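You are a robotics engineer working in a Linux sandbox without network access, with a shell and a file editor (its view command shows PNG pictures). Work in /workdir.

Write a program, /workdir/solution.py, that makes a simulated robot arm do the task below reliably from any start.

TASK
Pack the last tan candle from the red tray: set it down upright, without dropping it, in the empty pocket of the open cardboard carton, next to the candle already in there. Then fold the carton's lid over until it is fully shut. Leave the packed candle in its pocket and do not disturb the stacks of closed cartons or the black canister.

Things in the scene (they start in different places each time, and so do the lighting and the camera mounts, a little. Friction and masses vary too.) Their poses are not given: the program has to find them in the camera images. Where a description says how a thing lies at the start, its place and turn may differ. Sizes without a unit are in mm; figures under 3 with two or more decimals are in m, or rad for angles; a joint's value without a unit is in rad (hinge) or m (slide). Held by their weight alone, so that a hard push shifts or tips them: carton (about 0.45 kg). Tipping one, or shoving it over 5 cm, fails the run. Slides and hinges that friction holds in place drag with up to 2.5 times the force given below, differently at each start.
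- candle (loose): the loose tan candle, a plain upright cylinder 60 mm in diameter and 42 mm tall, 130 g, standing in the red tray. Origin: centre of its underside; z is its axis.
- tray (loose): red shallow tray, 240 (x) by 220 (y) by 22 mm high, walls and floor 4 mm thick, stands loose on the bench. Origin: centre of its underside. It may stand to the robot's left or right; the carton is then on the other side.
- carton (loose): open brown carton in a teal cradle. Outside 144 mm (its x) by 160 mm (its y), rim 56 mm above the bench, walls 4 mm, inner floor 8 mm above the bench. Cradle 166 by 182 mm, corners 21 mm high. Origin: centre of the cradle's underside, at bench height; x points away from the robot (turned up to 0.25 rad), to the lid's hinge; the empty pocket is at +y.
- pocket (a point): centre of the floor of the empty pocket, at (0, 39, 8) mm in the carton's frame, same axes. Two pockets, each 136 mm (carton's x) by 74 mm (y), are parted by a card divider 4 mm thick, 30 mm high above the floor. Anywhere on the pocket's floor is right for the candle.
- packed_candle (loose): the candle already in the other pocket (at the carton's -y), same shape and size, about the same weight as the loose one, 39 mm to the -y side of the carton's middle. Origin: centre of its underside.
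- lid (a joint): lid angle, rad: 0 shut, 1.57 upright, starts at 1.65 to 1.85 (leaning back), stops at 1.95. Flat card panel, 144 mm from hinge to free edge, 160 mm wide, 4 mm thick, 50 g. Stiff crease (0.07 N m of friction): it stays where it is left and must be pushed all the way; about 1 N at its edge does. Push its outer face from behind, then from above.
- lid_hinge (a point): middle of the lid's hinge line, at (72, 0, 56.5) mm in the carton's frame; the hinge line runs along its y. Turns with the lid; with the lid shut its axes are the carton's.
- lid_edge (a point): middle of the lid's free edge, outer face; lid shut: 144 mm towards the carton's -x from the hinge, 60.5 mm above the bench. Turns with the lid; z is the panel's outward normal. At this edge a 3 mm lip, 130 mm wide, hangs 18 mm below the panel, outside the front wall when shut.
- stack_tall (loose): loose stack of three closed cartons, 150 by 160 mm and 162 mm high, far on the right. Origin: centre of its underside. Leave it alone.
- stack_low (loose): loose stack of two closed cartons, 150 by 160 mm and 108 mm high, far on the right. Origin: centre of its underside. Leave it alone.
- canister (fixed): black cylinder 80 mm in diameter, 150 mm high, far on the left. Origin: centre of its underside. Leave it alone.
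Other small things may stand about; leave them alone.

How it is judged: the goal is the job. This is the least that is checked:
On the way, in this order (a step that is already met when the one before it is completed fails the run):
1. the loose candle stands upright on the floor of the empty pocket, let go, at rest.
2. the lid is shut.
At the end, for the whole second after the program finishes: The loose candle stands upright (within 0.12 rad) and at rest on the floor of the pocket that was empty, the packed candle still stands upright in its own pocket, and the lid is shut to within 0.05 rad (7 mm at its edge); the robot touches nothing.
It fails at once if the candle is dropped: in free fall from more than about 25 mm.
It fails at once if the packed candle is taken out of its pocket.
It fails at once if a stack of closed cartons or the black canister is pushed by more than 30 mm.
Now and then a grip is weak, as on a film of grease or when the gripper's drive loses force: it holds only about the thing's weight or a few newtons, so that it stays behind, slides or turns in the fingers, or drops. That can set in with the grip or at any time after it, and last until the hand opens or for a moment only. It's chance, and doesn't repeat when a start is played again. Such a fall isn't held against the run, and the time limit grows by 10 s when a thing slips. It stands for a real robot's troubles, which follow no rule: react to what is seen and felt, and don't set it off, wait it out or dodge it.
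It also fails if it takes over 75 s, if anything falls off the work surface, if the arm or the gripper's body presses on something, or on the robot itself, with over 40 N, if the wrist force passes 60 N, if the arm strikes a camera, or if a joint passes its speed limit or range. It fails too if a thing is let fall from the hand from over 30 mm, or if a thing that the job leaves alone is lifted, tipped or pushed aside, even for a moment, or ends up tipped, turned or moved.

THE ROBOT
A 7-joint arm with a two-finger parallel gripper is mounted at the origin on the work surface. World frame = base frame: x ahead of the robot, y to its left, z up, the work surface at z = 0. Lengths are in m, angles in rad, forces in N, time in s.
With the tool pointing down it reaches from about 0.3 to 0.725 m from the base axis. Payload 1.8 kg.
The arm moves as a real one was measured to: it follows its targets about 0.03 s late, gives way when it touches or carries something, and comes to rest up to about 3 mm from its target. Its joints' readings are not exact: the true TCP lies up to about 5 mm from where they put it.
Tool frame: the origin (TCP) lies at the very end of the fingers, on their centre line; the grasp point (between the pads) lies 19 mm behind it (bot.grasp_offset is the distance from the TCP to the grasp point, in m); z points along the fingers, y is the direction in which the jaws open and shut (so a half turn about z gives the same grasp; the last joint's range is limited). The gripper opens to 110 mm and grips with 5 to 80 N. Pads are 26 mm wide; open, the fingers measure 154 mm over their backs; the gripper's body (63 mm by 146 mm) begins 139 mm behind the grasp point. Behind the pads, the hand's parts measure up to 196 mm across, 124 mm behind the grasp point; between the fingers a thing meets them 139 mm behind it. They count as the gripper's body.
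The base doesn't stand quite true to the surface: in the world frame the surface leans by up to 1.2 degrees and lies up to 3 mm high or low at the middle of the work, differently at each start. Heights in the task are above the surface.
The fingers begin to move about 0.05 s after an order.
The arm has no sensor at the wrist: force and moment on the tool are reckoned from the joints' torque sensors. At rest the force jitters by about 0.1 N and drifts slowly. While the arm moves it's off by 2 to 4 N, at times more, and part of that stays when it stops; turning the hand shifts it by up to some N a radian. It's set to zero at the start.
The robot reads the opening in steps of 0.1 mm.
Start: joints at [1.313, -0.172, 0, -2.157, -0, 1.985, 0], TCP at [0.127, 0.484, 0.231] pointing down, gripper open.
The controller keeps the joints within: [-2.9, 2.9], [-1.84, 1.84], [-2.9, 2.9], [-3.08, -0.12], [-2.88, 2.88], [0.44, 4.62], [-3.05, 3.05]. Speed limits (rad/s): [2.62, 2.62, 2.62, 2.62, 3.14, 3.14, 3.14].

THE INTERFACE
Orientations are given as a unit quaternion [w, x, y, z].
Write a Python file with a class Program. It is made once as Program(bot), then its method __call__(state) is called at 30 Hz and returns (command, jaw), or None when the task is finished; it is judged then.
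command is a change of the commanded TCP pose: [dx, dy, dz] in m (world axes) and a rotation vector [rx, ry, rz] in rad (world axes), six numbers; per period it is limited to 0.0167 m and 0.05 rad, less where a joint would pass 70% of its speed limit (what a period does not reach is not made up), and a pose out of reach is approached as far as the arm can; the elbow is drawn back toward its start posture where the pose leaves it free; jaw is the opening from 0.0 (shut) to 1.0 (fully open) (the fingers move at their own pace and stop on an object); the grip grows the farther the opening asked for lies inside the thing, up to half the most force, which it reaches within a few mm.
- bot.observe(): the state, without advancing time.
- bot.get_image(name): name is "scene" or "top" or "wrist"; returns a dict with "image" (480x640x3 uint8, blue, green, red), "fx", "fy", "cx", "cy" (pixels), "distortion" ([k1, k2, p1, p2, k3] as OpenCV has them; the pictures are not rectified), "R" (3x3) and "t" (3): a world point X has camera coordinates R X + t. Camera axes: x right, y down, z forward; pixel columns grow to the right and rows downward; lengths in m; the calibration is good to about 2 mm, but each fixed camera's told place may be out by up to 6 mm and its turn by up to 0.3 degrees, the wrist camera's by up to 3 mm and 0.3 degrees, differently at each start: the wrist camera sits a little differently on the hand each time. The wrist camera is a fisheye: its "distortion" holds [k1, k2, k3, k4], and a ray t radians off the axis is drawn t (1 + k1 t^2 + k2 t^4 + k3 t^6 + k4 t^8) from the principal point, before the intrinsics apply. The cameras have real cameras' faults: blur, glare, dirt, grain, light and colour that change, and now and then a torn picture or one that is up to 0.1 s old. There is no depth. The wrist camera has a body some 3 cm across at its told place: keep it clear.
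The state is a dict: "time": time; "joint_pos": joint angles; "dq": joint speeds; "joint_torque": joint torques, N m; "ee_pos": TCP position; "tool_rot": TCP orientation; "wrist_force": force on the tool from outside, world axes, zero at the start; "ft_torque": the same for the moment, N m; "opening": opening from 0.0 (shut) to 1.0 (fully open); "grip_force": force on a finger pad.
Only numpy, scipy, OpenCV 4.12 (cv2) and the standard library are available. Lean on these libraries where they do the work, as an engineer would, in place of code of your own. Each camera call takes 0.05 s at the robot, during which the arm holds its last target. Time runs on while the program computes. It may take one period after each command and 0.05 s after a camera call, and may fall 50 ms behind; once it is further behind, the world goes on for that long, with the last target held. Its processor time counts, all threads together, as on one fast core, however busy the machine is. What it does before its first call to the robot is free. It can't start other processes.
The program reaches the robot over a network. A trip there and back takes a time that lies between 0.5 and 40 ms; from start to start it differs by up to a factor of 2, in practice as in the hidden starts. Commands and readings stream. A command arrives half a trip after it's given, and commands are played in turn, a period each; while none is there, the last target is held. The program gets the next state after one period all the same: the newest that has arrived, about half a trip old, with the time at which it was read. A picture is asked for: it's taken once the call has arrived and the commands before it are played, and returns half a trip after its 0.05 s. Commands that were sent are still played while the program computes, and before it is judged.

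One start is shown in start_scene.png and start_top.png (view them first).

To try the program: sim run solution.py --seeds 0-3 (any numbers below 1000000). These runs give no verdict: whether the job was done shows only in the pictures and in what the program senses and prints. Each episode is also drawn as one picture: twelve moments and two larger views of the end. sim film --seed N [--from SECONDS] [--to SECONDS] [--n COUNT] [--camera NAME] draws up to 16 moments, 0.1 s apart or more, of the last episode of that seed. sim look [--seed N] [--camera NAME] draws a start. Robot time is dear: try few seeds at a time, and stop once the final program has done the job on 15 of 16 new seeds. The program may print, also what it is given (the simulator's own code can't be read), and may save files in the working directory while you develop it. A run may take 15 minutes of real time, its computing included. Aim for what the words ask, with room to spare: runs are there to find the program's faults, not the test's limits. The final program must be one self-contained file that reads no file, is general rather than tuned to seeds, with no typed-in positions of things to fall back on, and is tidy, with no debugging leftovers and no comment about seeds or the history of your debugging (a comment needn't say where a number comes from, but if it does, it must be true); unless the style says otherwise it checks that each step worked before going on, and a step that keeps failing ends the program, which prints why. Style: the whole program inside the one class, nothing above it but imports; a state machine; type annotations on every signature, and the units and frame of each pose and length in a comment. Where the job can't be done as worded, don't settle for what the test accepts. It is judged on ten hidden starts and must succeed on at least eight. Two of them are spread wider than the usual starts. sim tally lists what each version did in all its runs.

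```bash
cd /workdir; ls -la; sim --help; sim run --help; nproc; python3 -V
```

View /workdir/start_scene.png

View /workdir/start_top.png

```text
total 616
drwxr-xr-x  3 agent agent   4096 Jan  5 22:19 .
drwxr-xr-x 23 root  root    4096 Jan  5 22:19 ..
drwxr-xr-x  2 agent agent   4096 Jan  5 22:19 pics
-rw-r--r--  1 agent agent 293798 Jan  1  1970 start_scene.png
-rw-r--r--  1 agent agent 321066 Jan  1  1970 start_top.png
usage: sim [-h] {run,look,film,tally} ...

positional arguments:
  {run,look,film,tally}

options:
  -h, --help            show this help message and exit
usage: sim run [-h] [--seeds SEEDS] [--film] program

positional arguments:
  program

options:
  -h, --help     show this help message and exit
  --seeds SEEDS
  --film
4
Python 3.13.15
```

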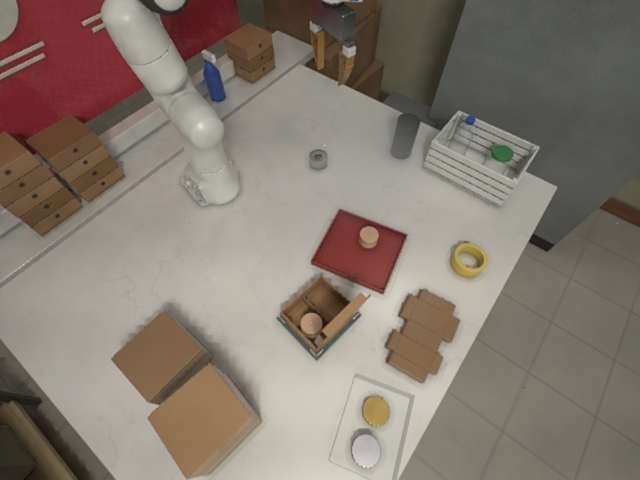

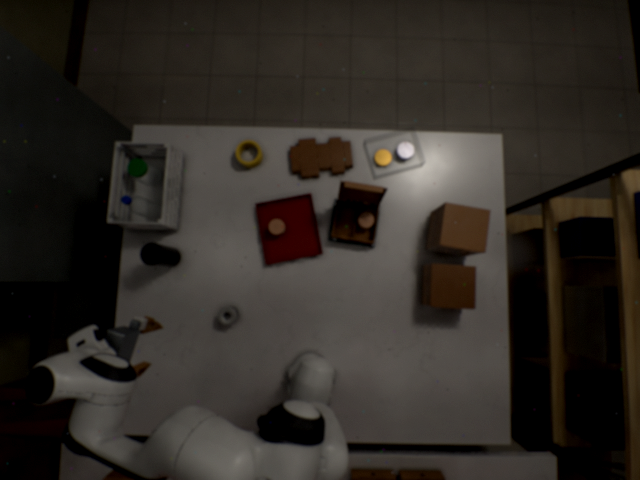

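```bash
cd /workdir; sim look --help; sim film --help; mkdir -p d; cat > probe.py <<'E'
import numpy as np, cv2, pickle, time
class Program:
    def __init__(s,bot):
        s.bot=bot; s.n=0
    def __call__(s,st):
        print(st, s.bot.grasp_offset, [a for a in dir(s.bot) if a[0]!='_'])
        o={'st':st}
        for c in ('scene','top','wrist'):
            o[c]=[s.bot.get_image(c) for i in range(3)]
            print(c,{k:v for k,v in o[c][0].items() if k!='image'})
        pickle.dump(o,open('d/start_%d.pkl'%int(abs(o['top'][0]['t'][0])*1e7),'wb'))
        return None
E
time sim run probe.py --seeds 0; ls d pics
```

```text
usage: sim look [-h] [--seed SEED] [--camera CAMERA]

options:
  -h, --help       show this help message and exit
  --seed SEED
  --camera CAMERA
usage: sim film [-h] [--seed SEED] [--from START] [--to STOP] [--n N]
                [--camera CAMERA]

options:
  -h, --help       show this help message and exit
  --seed SEED
  --from START
  --to STOP
  --n N
  --camera CAMERA
seed 0: ran (1.98 s)
  peaks (forces smoothed over 0.04 s; joint_speed as a share of its limit): {'wrist_N': 0.03, 'joint_speed': 0.0}
  printed:
    {'time': 0.0, 'joint_pos': array([ 1.31299853e+00, -1.72817103e-01,  2.89810199e-06, -2.15931128e+00,
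           -2.43827128e-05,  1.98441284e+00,  2.84745668e-06]), 'dq': array([-1.00885435e-03, -1.75276627e-04, -7.22563069e-04, -5.74047083e-05,
            4.23578371e-04,  1.26974414e-03,  1.30374039e-04]), 'joint_torque': array([ -0.09828201, -27.49132618,  -0.22068118,  26.01044192,
             0.72155894,   2.96750421,  -0.06682567]), 'ee_pos': array([0.12718028, 0.48233407, 0.23040083]), 'tool_rot': array([ 6.44208643e-04,  7.92130316e-01,  6.10351111e-01, -8.17385224e-04]), 'wrist_force': array([0., 0., 0.]), 'ft_torque': array([-0.00330283, -0.00213639, -0.00496798]), 'grip_force': 0.0, 'opening': 0.9993936651583711} 0.0189 ['IKError', 'get_image', 'grasp_offset', 'observe']
    scene {'fx': 348.66666666666663, 'fy': 348.66666666666663, 'cx': 319.8333333333333, 'cy': 239.83333333333334, 'distortion': array([0., 0., 0., 0., 0.]), 'R': array([[ 0.76762024,  0.64086379,  0.0072648 ],
           [ 0.55815966, -0.6629012 , -0.49901883],
           [-0.31498725,  0.38711187, -0.86656069]]), 't': array([-0.3268305 , -0.20673446,  1.27606737])}
    top {'fx': 334.0, 'fy': 334.0, 'cx': 323.2142857142857, 'cy': 246.92857142857142, 'distortion': array([-0.0299,  0.    ,  0.    ,  0.    ,  0.    ]), 'R': array([[-0.00733317, -0.99993122, -0.0091536 ],
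           [-0.99178761,  0.00844169, -0.12761688],
           [ 0.12768537,  0.00814259, -0.9917813 ]]), 't': array([-0.04158801,  0.47873072,  1.21934483])}
    wrist {'fx': 423.4, 'fy': 424.4666666666667, 'cx': 319.5, 'cy': 239.5, 'distortion': array([ 0.36997,  1.08953, -2.08584,  0.91086]), 'R': array([[ 0.96683605, -0.25539451,  0.00130581],
           [-0.24890262, -0.9410896 ,  0.22890576],
           [-0.05723239, -0.22163936, -0.97344771]]), 't': array([0.01837242, 0.45444396, 0.57015269])}
1 run
d:
start_415880.pkl

pics:

real	0m4.035s
user	0m0.016s
sys	0m0.008s
```

```bash
cd /workdir; for s in 1 2 3 4 5 6; do sim look --seed $s; done; sim look --seed 0 --camera wrist; ls pics
```

```text
picture: /workdir/pics/look_1.png
picture: /workdir/pics/look_2.png
picture: /workdir/pics/look_3.png
picture: /workdir/pics/look_4.png
picture: /workdir/pics/look_5.png
picture: /workdir/pics/look_6.png
picture: /workdir/pics/look_7.png
look_1.png
look_2.png
look_3.png
look_4.png
look_5.png
look_6.png
look_7.png
```

```bash
cd /workdir; python3 -c "
import cv2,numpy as np
I=[cv2.imread('pics/look_%d.png'%i) for i in range(1,7)];print(I[0].shape)
cv2.imwrite('m.png',np.vstack([np.hstack(I[:3]),np.hstack(I[3:])]))"
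```

View /workdir/m.png

View /workdir/pics/look_7.png

```text
(480, 640, 3)
```

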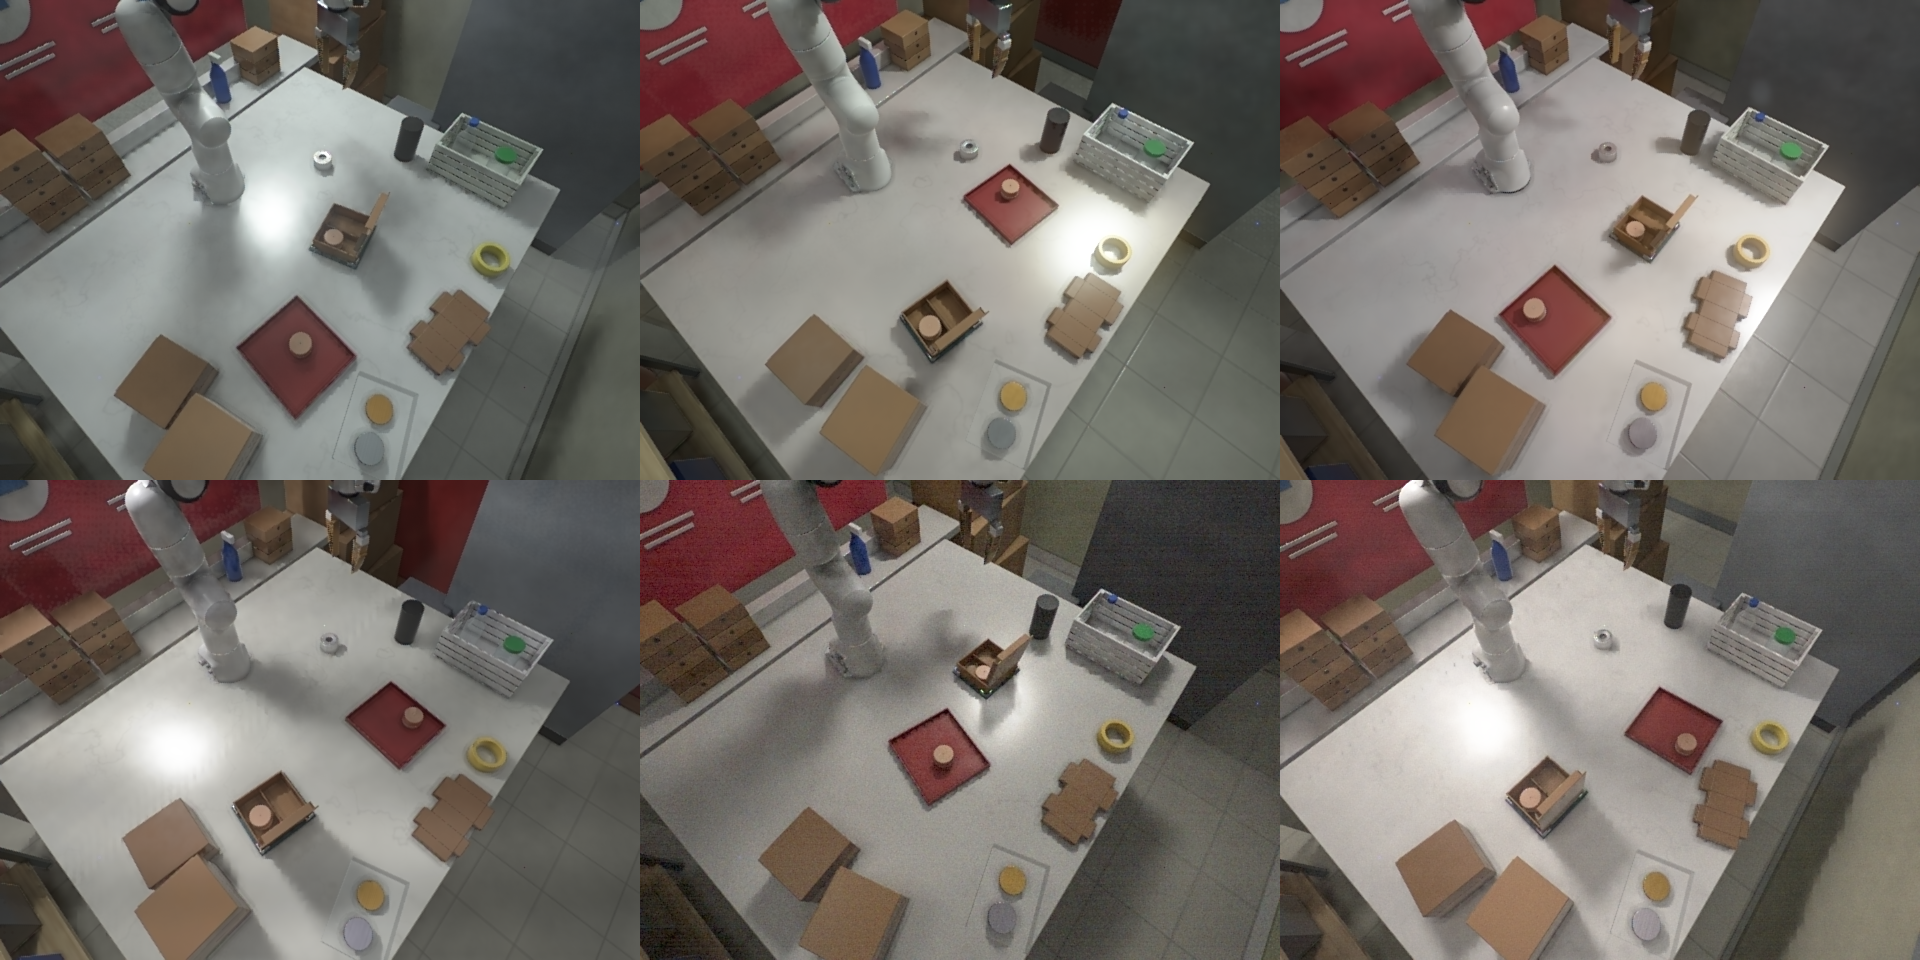

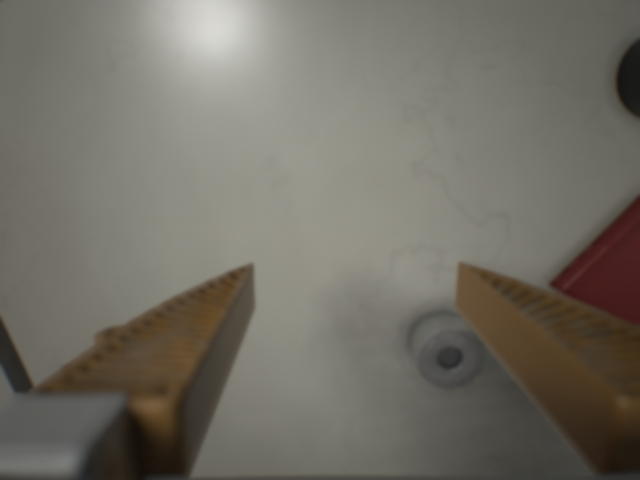

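```bash
cd /workdir; for s in 1 2 3 4 5 6 7 8 9 10 11 12; do sim look --seed $s --camera top; done >/dev/null; python3 -c "
import cv2,numpy as np
I=[cv2.resize(cv2.imread('pics/look_%d.png'%i)[100:360,120:520],None,fx=1.25,fy=1.25) for i in range(8,20)]
cv2.imwrite('m.png',np.vstack([np.hstack(I[k:k+4]) for k in (0,4,8)]))"
cat > probe.py <<'E'
import numpy as np, cv2, pickle, time
from scipy.spatial.transform import Rotation as Ro
def down(yaw): return Ro.from_euler('z',yaw)*Ro.from_euler('x',np.pi)
class Program:
    def __init__(s,bot):
        s.bot=bot; s.g=None; s.jaw=1.; s.o=[]
    def __call__(s,st):
        s.st=st
        if s.g is None:
            s.p=st['ee_pos'].copy(); s.r=Ro.from_quat(st['tool_rot'],scalar_first=True); s.g=s.run()
        c=next(s.g,None)
        return None if c is None else (c,s.jaw)
    def move(s,p,r,T):
        p=np.array(p);d=p-s.p; w=(r*s.r.inv()).as_rotvec(); n=int(T*30)
        u=np.linspace(0,1,n+1); u=u*u*(3-2*u)
        for k in np.diff(u): yield np.r_[d*k,w*k]
        s.p,s.r=p,r
        for i in range(15): yield np.zeros(6)
        print(p,(s.st['ee_pos']-p).round(4),(Ro.from_quat(s.st['tool_rot'],scalar_first=True)*r.inv()).as_rotvec().round(4),s.st['wrist_force'].round(2),s.st['joint_pos'].round(2),s.st['opening'])
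    def snap(s):
        s.o.append(dict(st=s.st,**{c:s.bot.get_image(c) for c in('scene','top','wrist')}))
    def run(s):
        s.snap()
        yield from s.move([.42,.25,.3],down(0),2); s.snap()
        yield from s.move([.5,.1,.15],down(-1.57),2.5); s.snap()
        yield from s.move([.5,.1,.08],down(-1.57),1); s.snap()
        yield from s.move([.5,.1,.2],down(-1.57),1)
        s.jaw=.55
        yield from s.move([.51,-.12,.2],down(-1.57),1.5); s.snap()
        yield from s.move([.51,-.12,.11],down(-1.57),1); s.snap()
        yield from s.move([.5,-.12,.3],down(-1.57),1)
        r=Ro.from_euler('z',-.88)*Ro.from_euler('y',-.8)*Ro.from_euler('x',np.pi)
        yield from s.move([.66,-.28,.6],r,3); s.snap()
        s.jaw=1;yield from s.move([.66,-.28,.6],r,.5); s.snap()
        s.jaw=0
        for i in range(40):
            yield np.zeros(6)
            if i%4==0: print(s.st['time'],s.st['opening'],s.st['grip_force'])
        s.snap()
        yield from s.move([.66,-.28,.6],r*Ro.from_euler('z',1.57),2); s.snap()
        pickle.dump(s.o,open('d/probe.pkl','wb'))
E
sim run probe.py --seeds 0; python3 -c "
import cv2,numpy as np,pickle
o=pickle.load(open('d/probe.pkl','rb'))
I=[x['scene']['image'] for x in o[-4:]]
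cv2.imwrite('m2.png',np.vstack([np.hstack(I[:2]),np.hstack(I[2:])]))
I=[x['wrist']['image'] for x in o[1:6]+o[-2:-1]]
cv2.imwrite('m3.png',np.vstack([np.hstack(I[:3]),np.hstack(I[3:])]))
from scipy.spatial.transform import Rotation as Ro
for x in o:
  w=x['wrist'];R=Ro.from_quat(x['st']['tool_rot'],scalar_first=True);print(R.inv().apply(-w['R'].T@w['t']-x['st']['ee_pos']),(R.inv()*Ro.from_matrix(w['R'].T)).as_rotvec())
"
```

View /workdir/m.png

View /workdir/m2.png

View /workdir/m3.png

```text
seed 0: ran (25.44 s)
  peaks (forces smoothed over 0.04 s; joint_speed as a share of its limit): {'wrist_N': 2.56, 'joint_speed': 0.37}
  printed:
    [0.42 0.25 0.3 ] [0.0004 0.0006 0.0003] [-0.0003 -0.0052 -0.0005] [ 2.77 -3.26 -2.33] [ 0.75 -0.24 -0.19 -2.04 -0.05  1.81  0.58] 0.9993936651583711
    [0.5  0.1  0.15] [0.0002 0.0004 0.0008] [-0.0044 -0.0004  0.0023] [-1.39 -9.07 -0.64] [ 0.32 -0.07 -0.12 -2.25 -0.02  2.19  1.78] 0.9993936651583711
    [0.5  0.1  0.08] [0.0002 0.0006 0.0001] [-0.0051 -0.0003 -0.0002] [-1.24 -7.96 -0.6 ] [ 0.27  0.04 -0.07 -2.33 -0.    2.37  1.77] 0.9993936651583711
    [0.5 0.1 0.2] [0.0001 0.0017 0.0005] [ 0.0004 -0.001   0.0013] [-2.   -9.22 -0.43] [ 0.24 -0.12 -0.04 -2.18 -0.01  2.06  1.77] 0.9993936651583711
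    [ 0.51 -0.12  0.2 ] [0.0003 0.0005 0.0002] [-0.0054 -0.003  -0.0001] [-2.52 -8.89 -1.3 ] [-0.05 -0.08 -0.18 -2.14 -0.02  2.06  1.36] 0.550081447963801
    [ 0.51 -0.12  0.11] [0.0001 0.0008 0.    ] [-0.0047  0.0005 -0.0003] [-0.02 -8.19 -0.44] [-0.12  0.03 -0.11 -2.26 -0.    2.28  1.34] 0.550081447963801
    [ 0.5  -0.12  0.3 ] [ 0.0001  0.0016 -0.    ] [-0.0006  0.0003  0.0012] [-1.38 -9.77 -1.02] [-0.17 -0.15 -0.06 -1.96 -0.01  1.81  1.34] 0.550081447963801
    [ 0.66 -0.28  0.6 ] [-0.0006  0.002  -0.0007] [ 0.0016 -0.0009 -0.001 ] [-0.01 -5.99  1.72] [-0.21 -0.04  0.   -1.45 -0.52  2.03  0.76] 0.550081447963801
    [ 0.66 -0.28  0.6 ] [-0.0006  0.002  -0.0006] [ 0.0013 -0.0009 -0.0011] [ 0.24 -5.99  1.78] [-0.22 -0.04  0.01 -1.45 -0.52  2.03  0.76] 0.9993936651583711
    19.8667 0.9993936651583711 0.0
    20.0 0.7931131221719457 0.0
    20.1333 0.30823529411764705 0.0
    20.2667 0.022524886877828058 0.0
    20.4 0.0035565610859728506 0.0
    20.5333 0.0035565610859728506 0.0
    20.6667 0.0035565610859728506 0.0
    20.8 0.0035565610859728506 0.0
    20.9333 0.0035565610859728506 0.0
    21.0667 0.0035565610859728506 0.0
    [ 0.66 -0.28  0.6 ] [0.0003 0.0014 0.0002] [-0.0018  0.      0.0008] [-5.5  -7.27 -0.41] [-0.25 -0.04  0.04 -1.44 -0.52  2.03  2.32] 0.0035565610859728506
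seed 0 drawn, picture: /workdir/pics/film_2_0.png
1 run
[ 0.07361918 -0.0186985  -0.22071832] [-0.18066031 -0.17874042  1.56393186]
[ 0.07348797 -0.01893102 -0.22068534] [-0.18082414 -0.17857332  1.56397824]
[ 0.07354973 -0.01868101 -0.22073323] [-0.18063954 -0.17876779  1.56397267]
[ 0.07362892 -0.01869827 -0.22071048] [-0.1807286  -0.17878247  1.56395666]
[ 0.07327956 -0.01878098 -0.22075026] [-0.18070972 -0.17875566  1.56365084]
[ 0.07364103 -0.01869154 -0.22070943] [-0.18070747 -0.17881165  1.56397076]
[ 0.07360439 -0.01873156 -0.220734  ] [-0.18064235 -0.1787363   1.56386801]
[ 0.07362016 -0.01869651 -0.22071934] [-0.18066951 -0.17871604  1.56393894]
[ 0.07361858 -0.01870005 -0.22072043] [-0.18066428 -0.1787284   1.56392975]
[ 0.07361719 -0.01869844 -0.22072016] [-0.18066323 -0.1787451   1.56393046]
```

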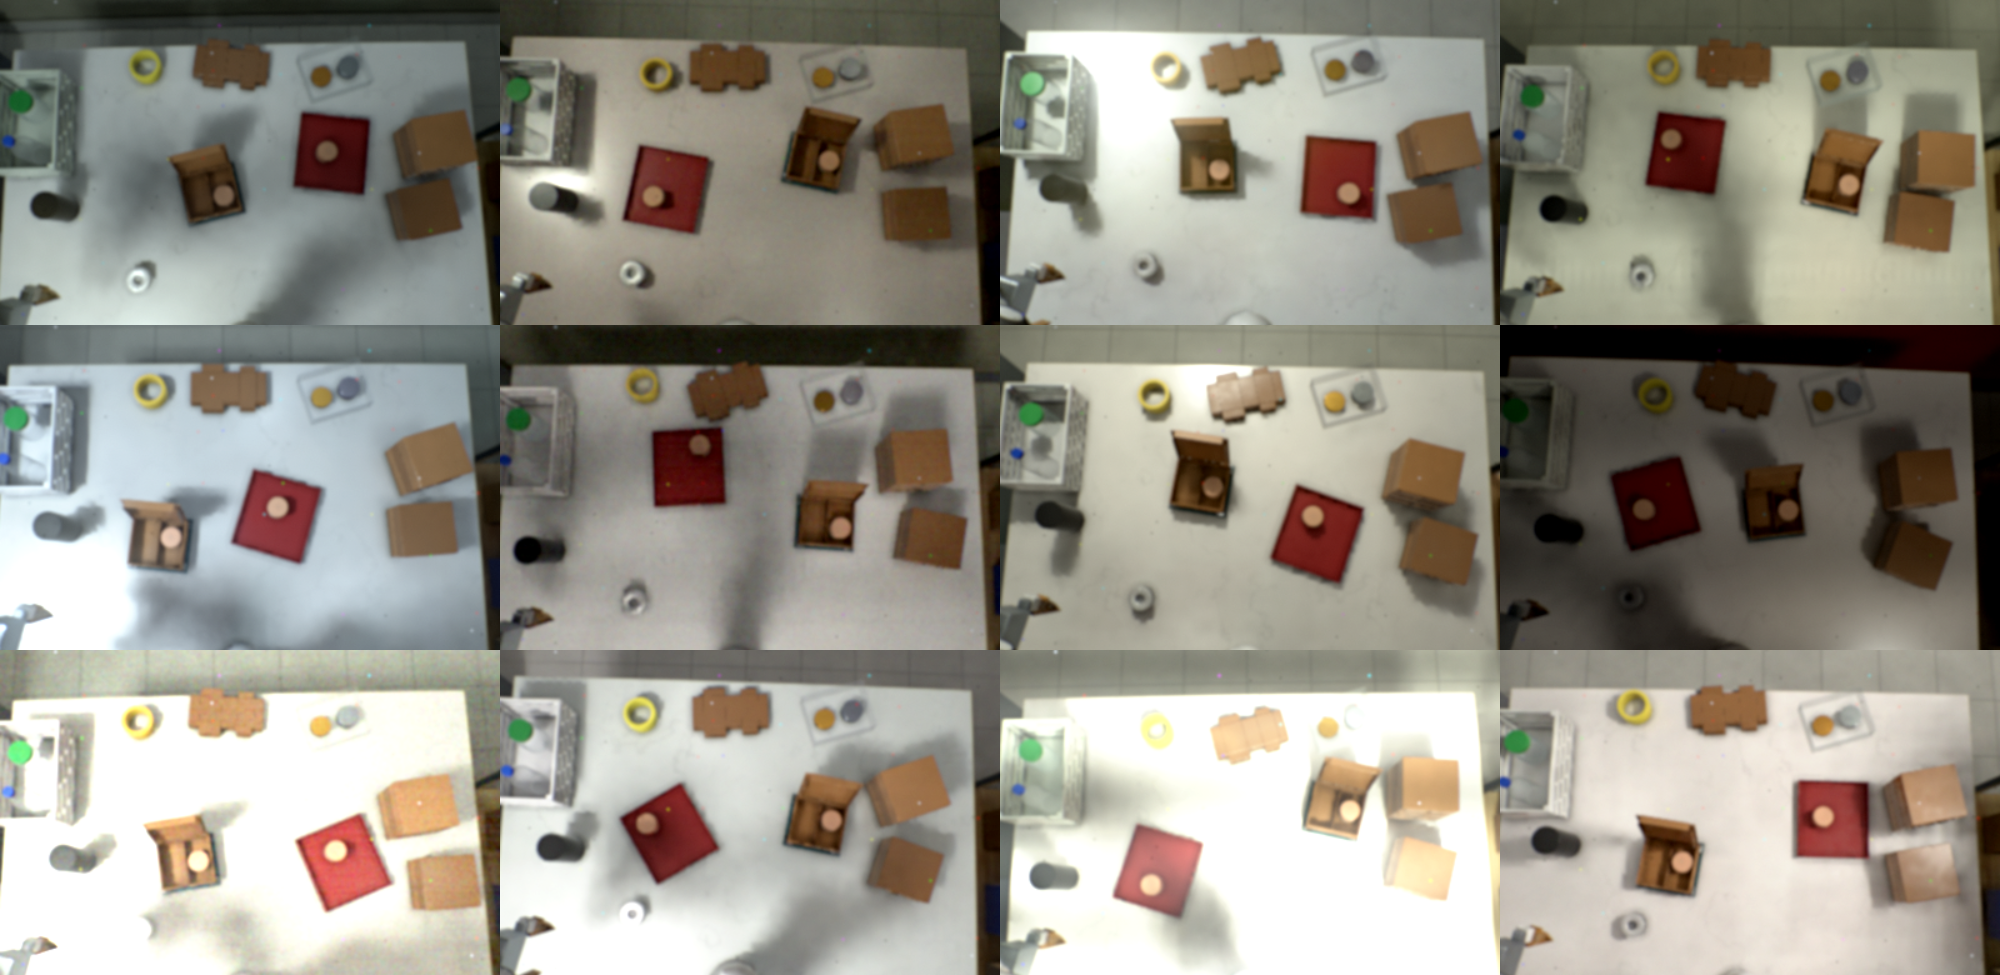

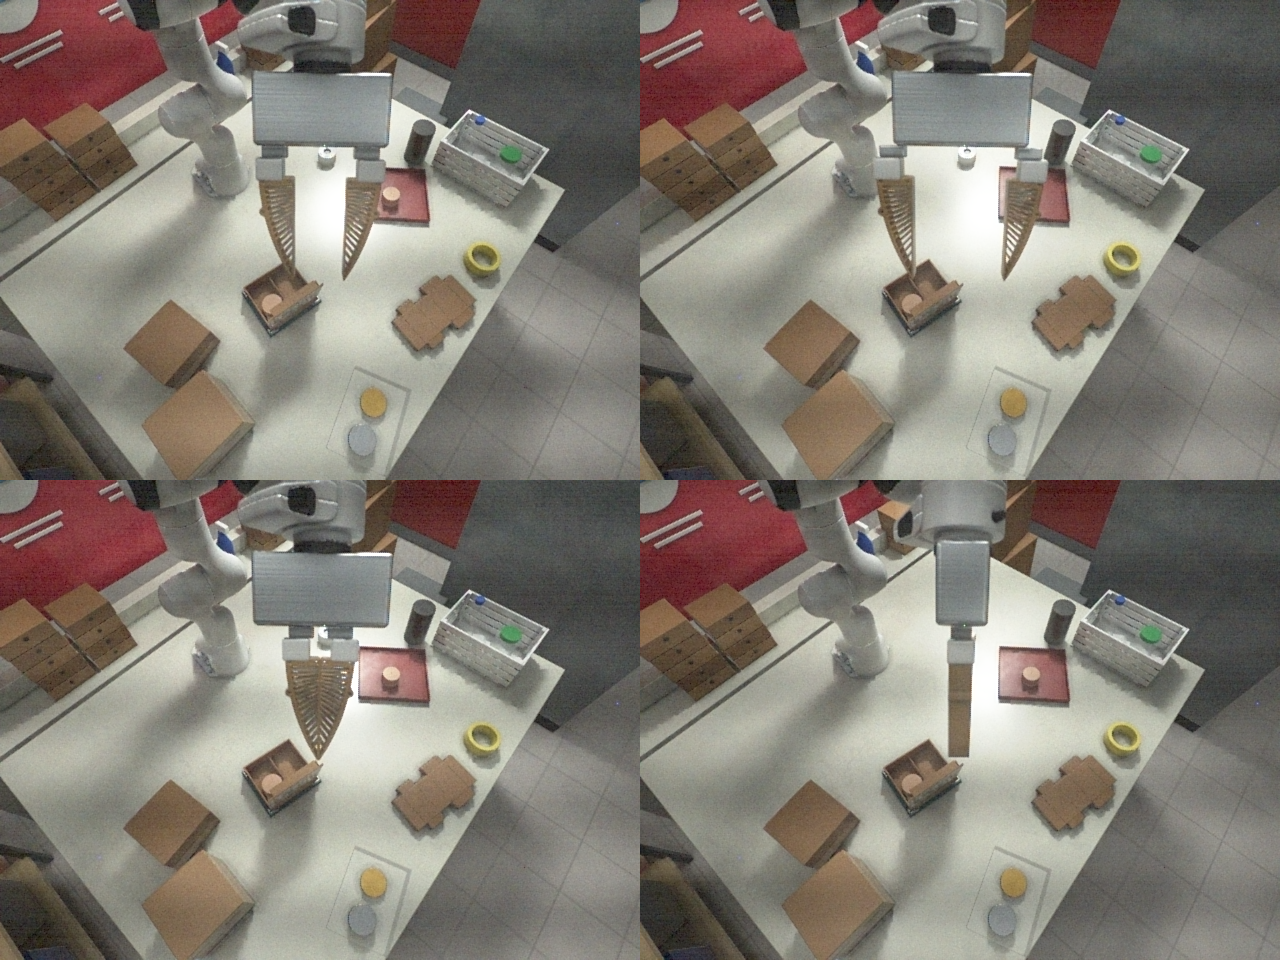

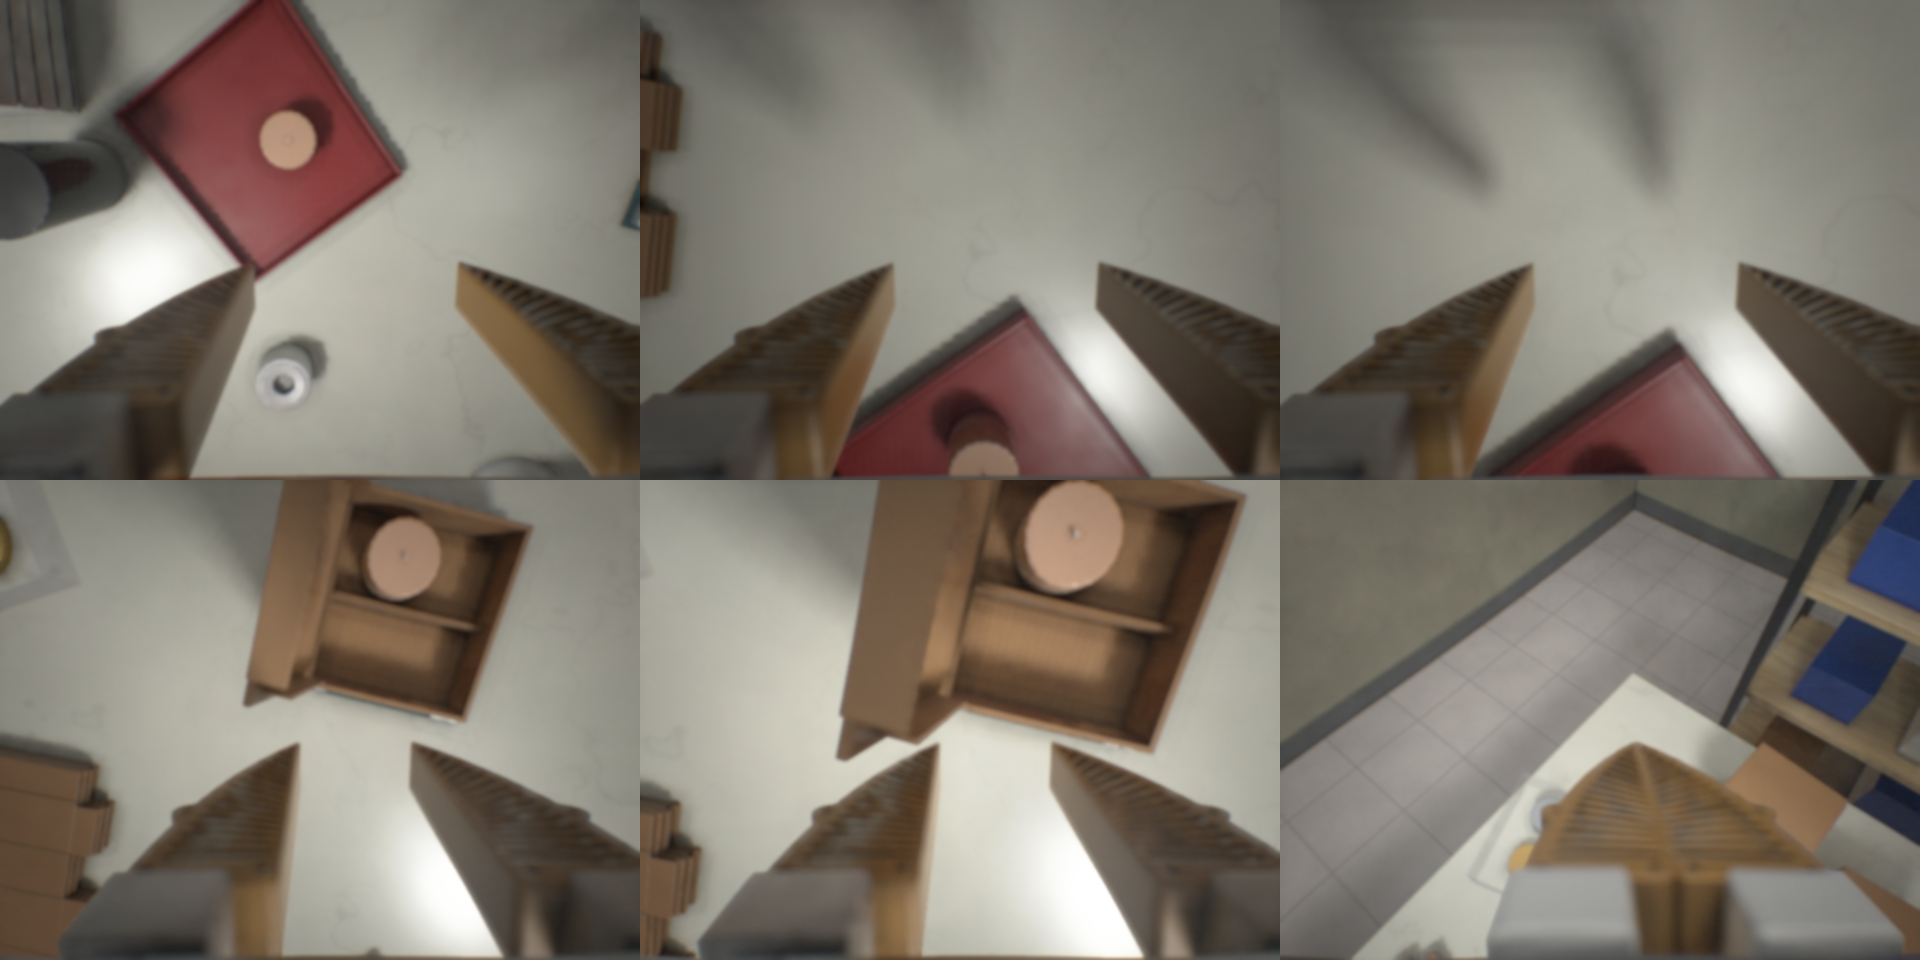

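```bash
cd /workdir; rm d/start*; cat > grab.py <<'E'
import pickle
class Program:
    def __init__(s,bot): s.bot=bot
    def __call__(s,st):
        o={c:[s.bot.get_image(c) for i in range(3)] for c in ('scene','top')}
        k=int(abs(o['top'][0]['t'][0])*1e7);print(k)
        pickle.dump(o,open('d/start_%d.pkl'%k,'wb'))
E
sim run grab.py --seeds 0-15 > g.log; python3 - <<'E'
import re,os
for s,k in re.findall(r'seed (\d+): ran.*?printed:\s+(\d+)',open('g.log').read(),re.S): os.rename(f'd/start_{k}.pkl',f'd/s{s}.pkl')
E
ls d
cat > o.py <<'E'
import pickle,cv2,numpy as np
xs=np.arange(.25,.85,.003);ys=np.arange(-.55,.55,.003)
X,Y=np.meshgrid(xs,ys);P=np.dstack([X,Y,0*X+.05])
rows=[]
for s in range(16):
    o=pickle.load(open(f'd/s{s}.pkl','rb'));r=[]
    for c in('top','scene'):
        v=o[c][0];im=np.median([a['image'] for a in o[c]],0).astype('f4')
        q=P@v['R'].T+v['t'];n=q[...,:2]/q[...,2:];n*=1+v['distortion'][0]*(n**2).sum(-1,keepdims=True)
        uv=(n*[v['fx'],v['fy']]+[v['cx'],v['cy']]).astype('f4')
        w=cv2.remap(im,uv,None,1);w=w/np.median(w.reshape(-1,3),0)*200;r.append(w)
    rows.append(np.hstack(r))
cv2.imwrite('m.png',np.vstack([np.hstack(rows[k:k+4]) for k in range(0,16,4)]))
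E
python3 o.py
```

View /workdir/m.png

```text
probe.pkl
s0.pkl
s1.pkl
s10.pkl
s11.pkl
s12.pkl
s13.pkl
s14.pkl
s15.pkl
s2.pkl
s3.pkl
s4.pkl
s5.pkl
s6.pkl
s7.pkl
s8.pkl
s9.pkl
[ WARN:0@0.746] global loadsave.cpp:1063 imwrite_ Unsupported depth image for selected encoder is fallbacked to CV_8U.
```

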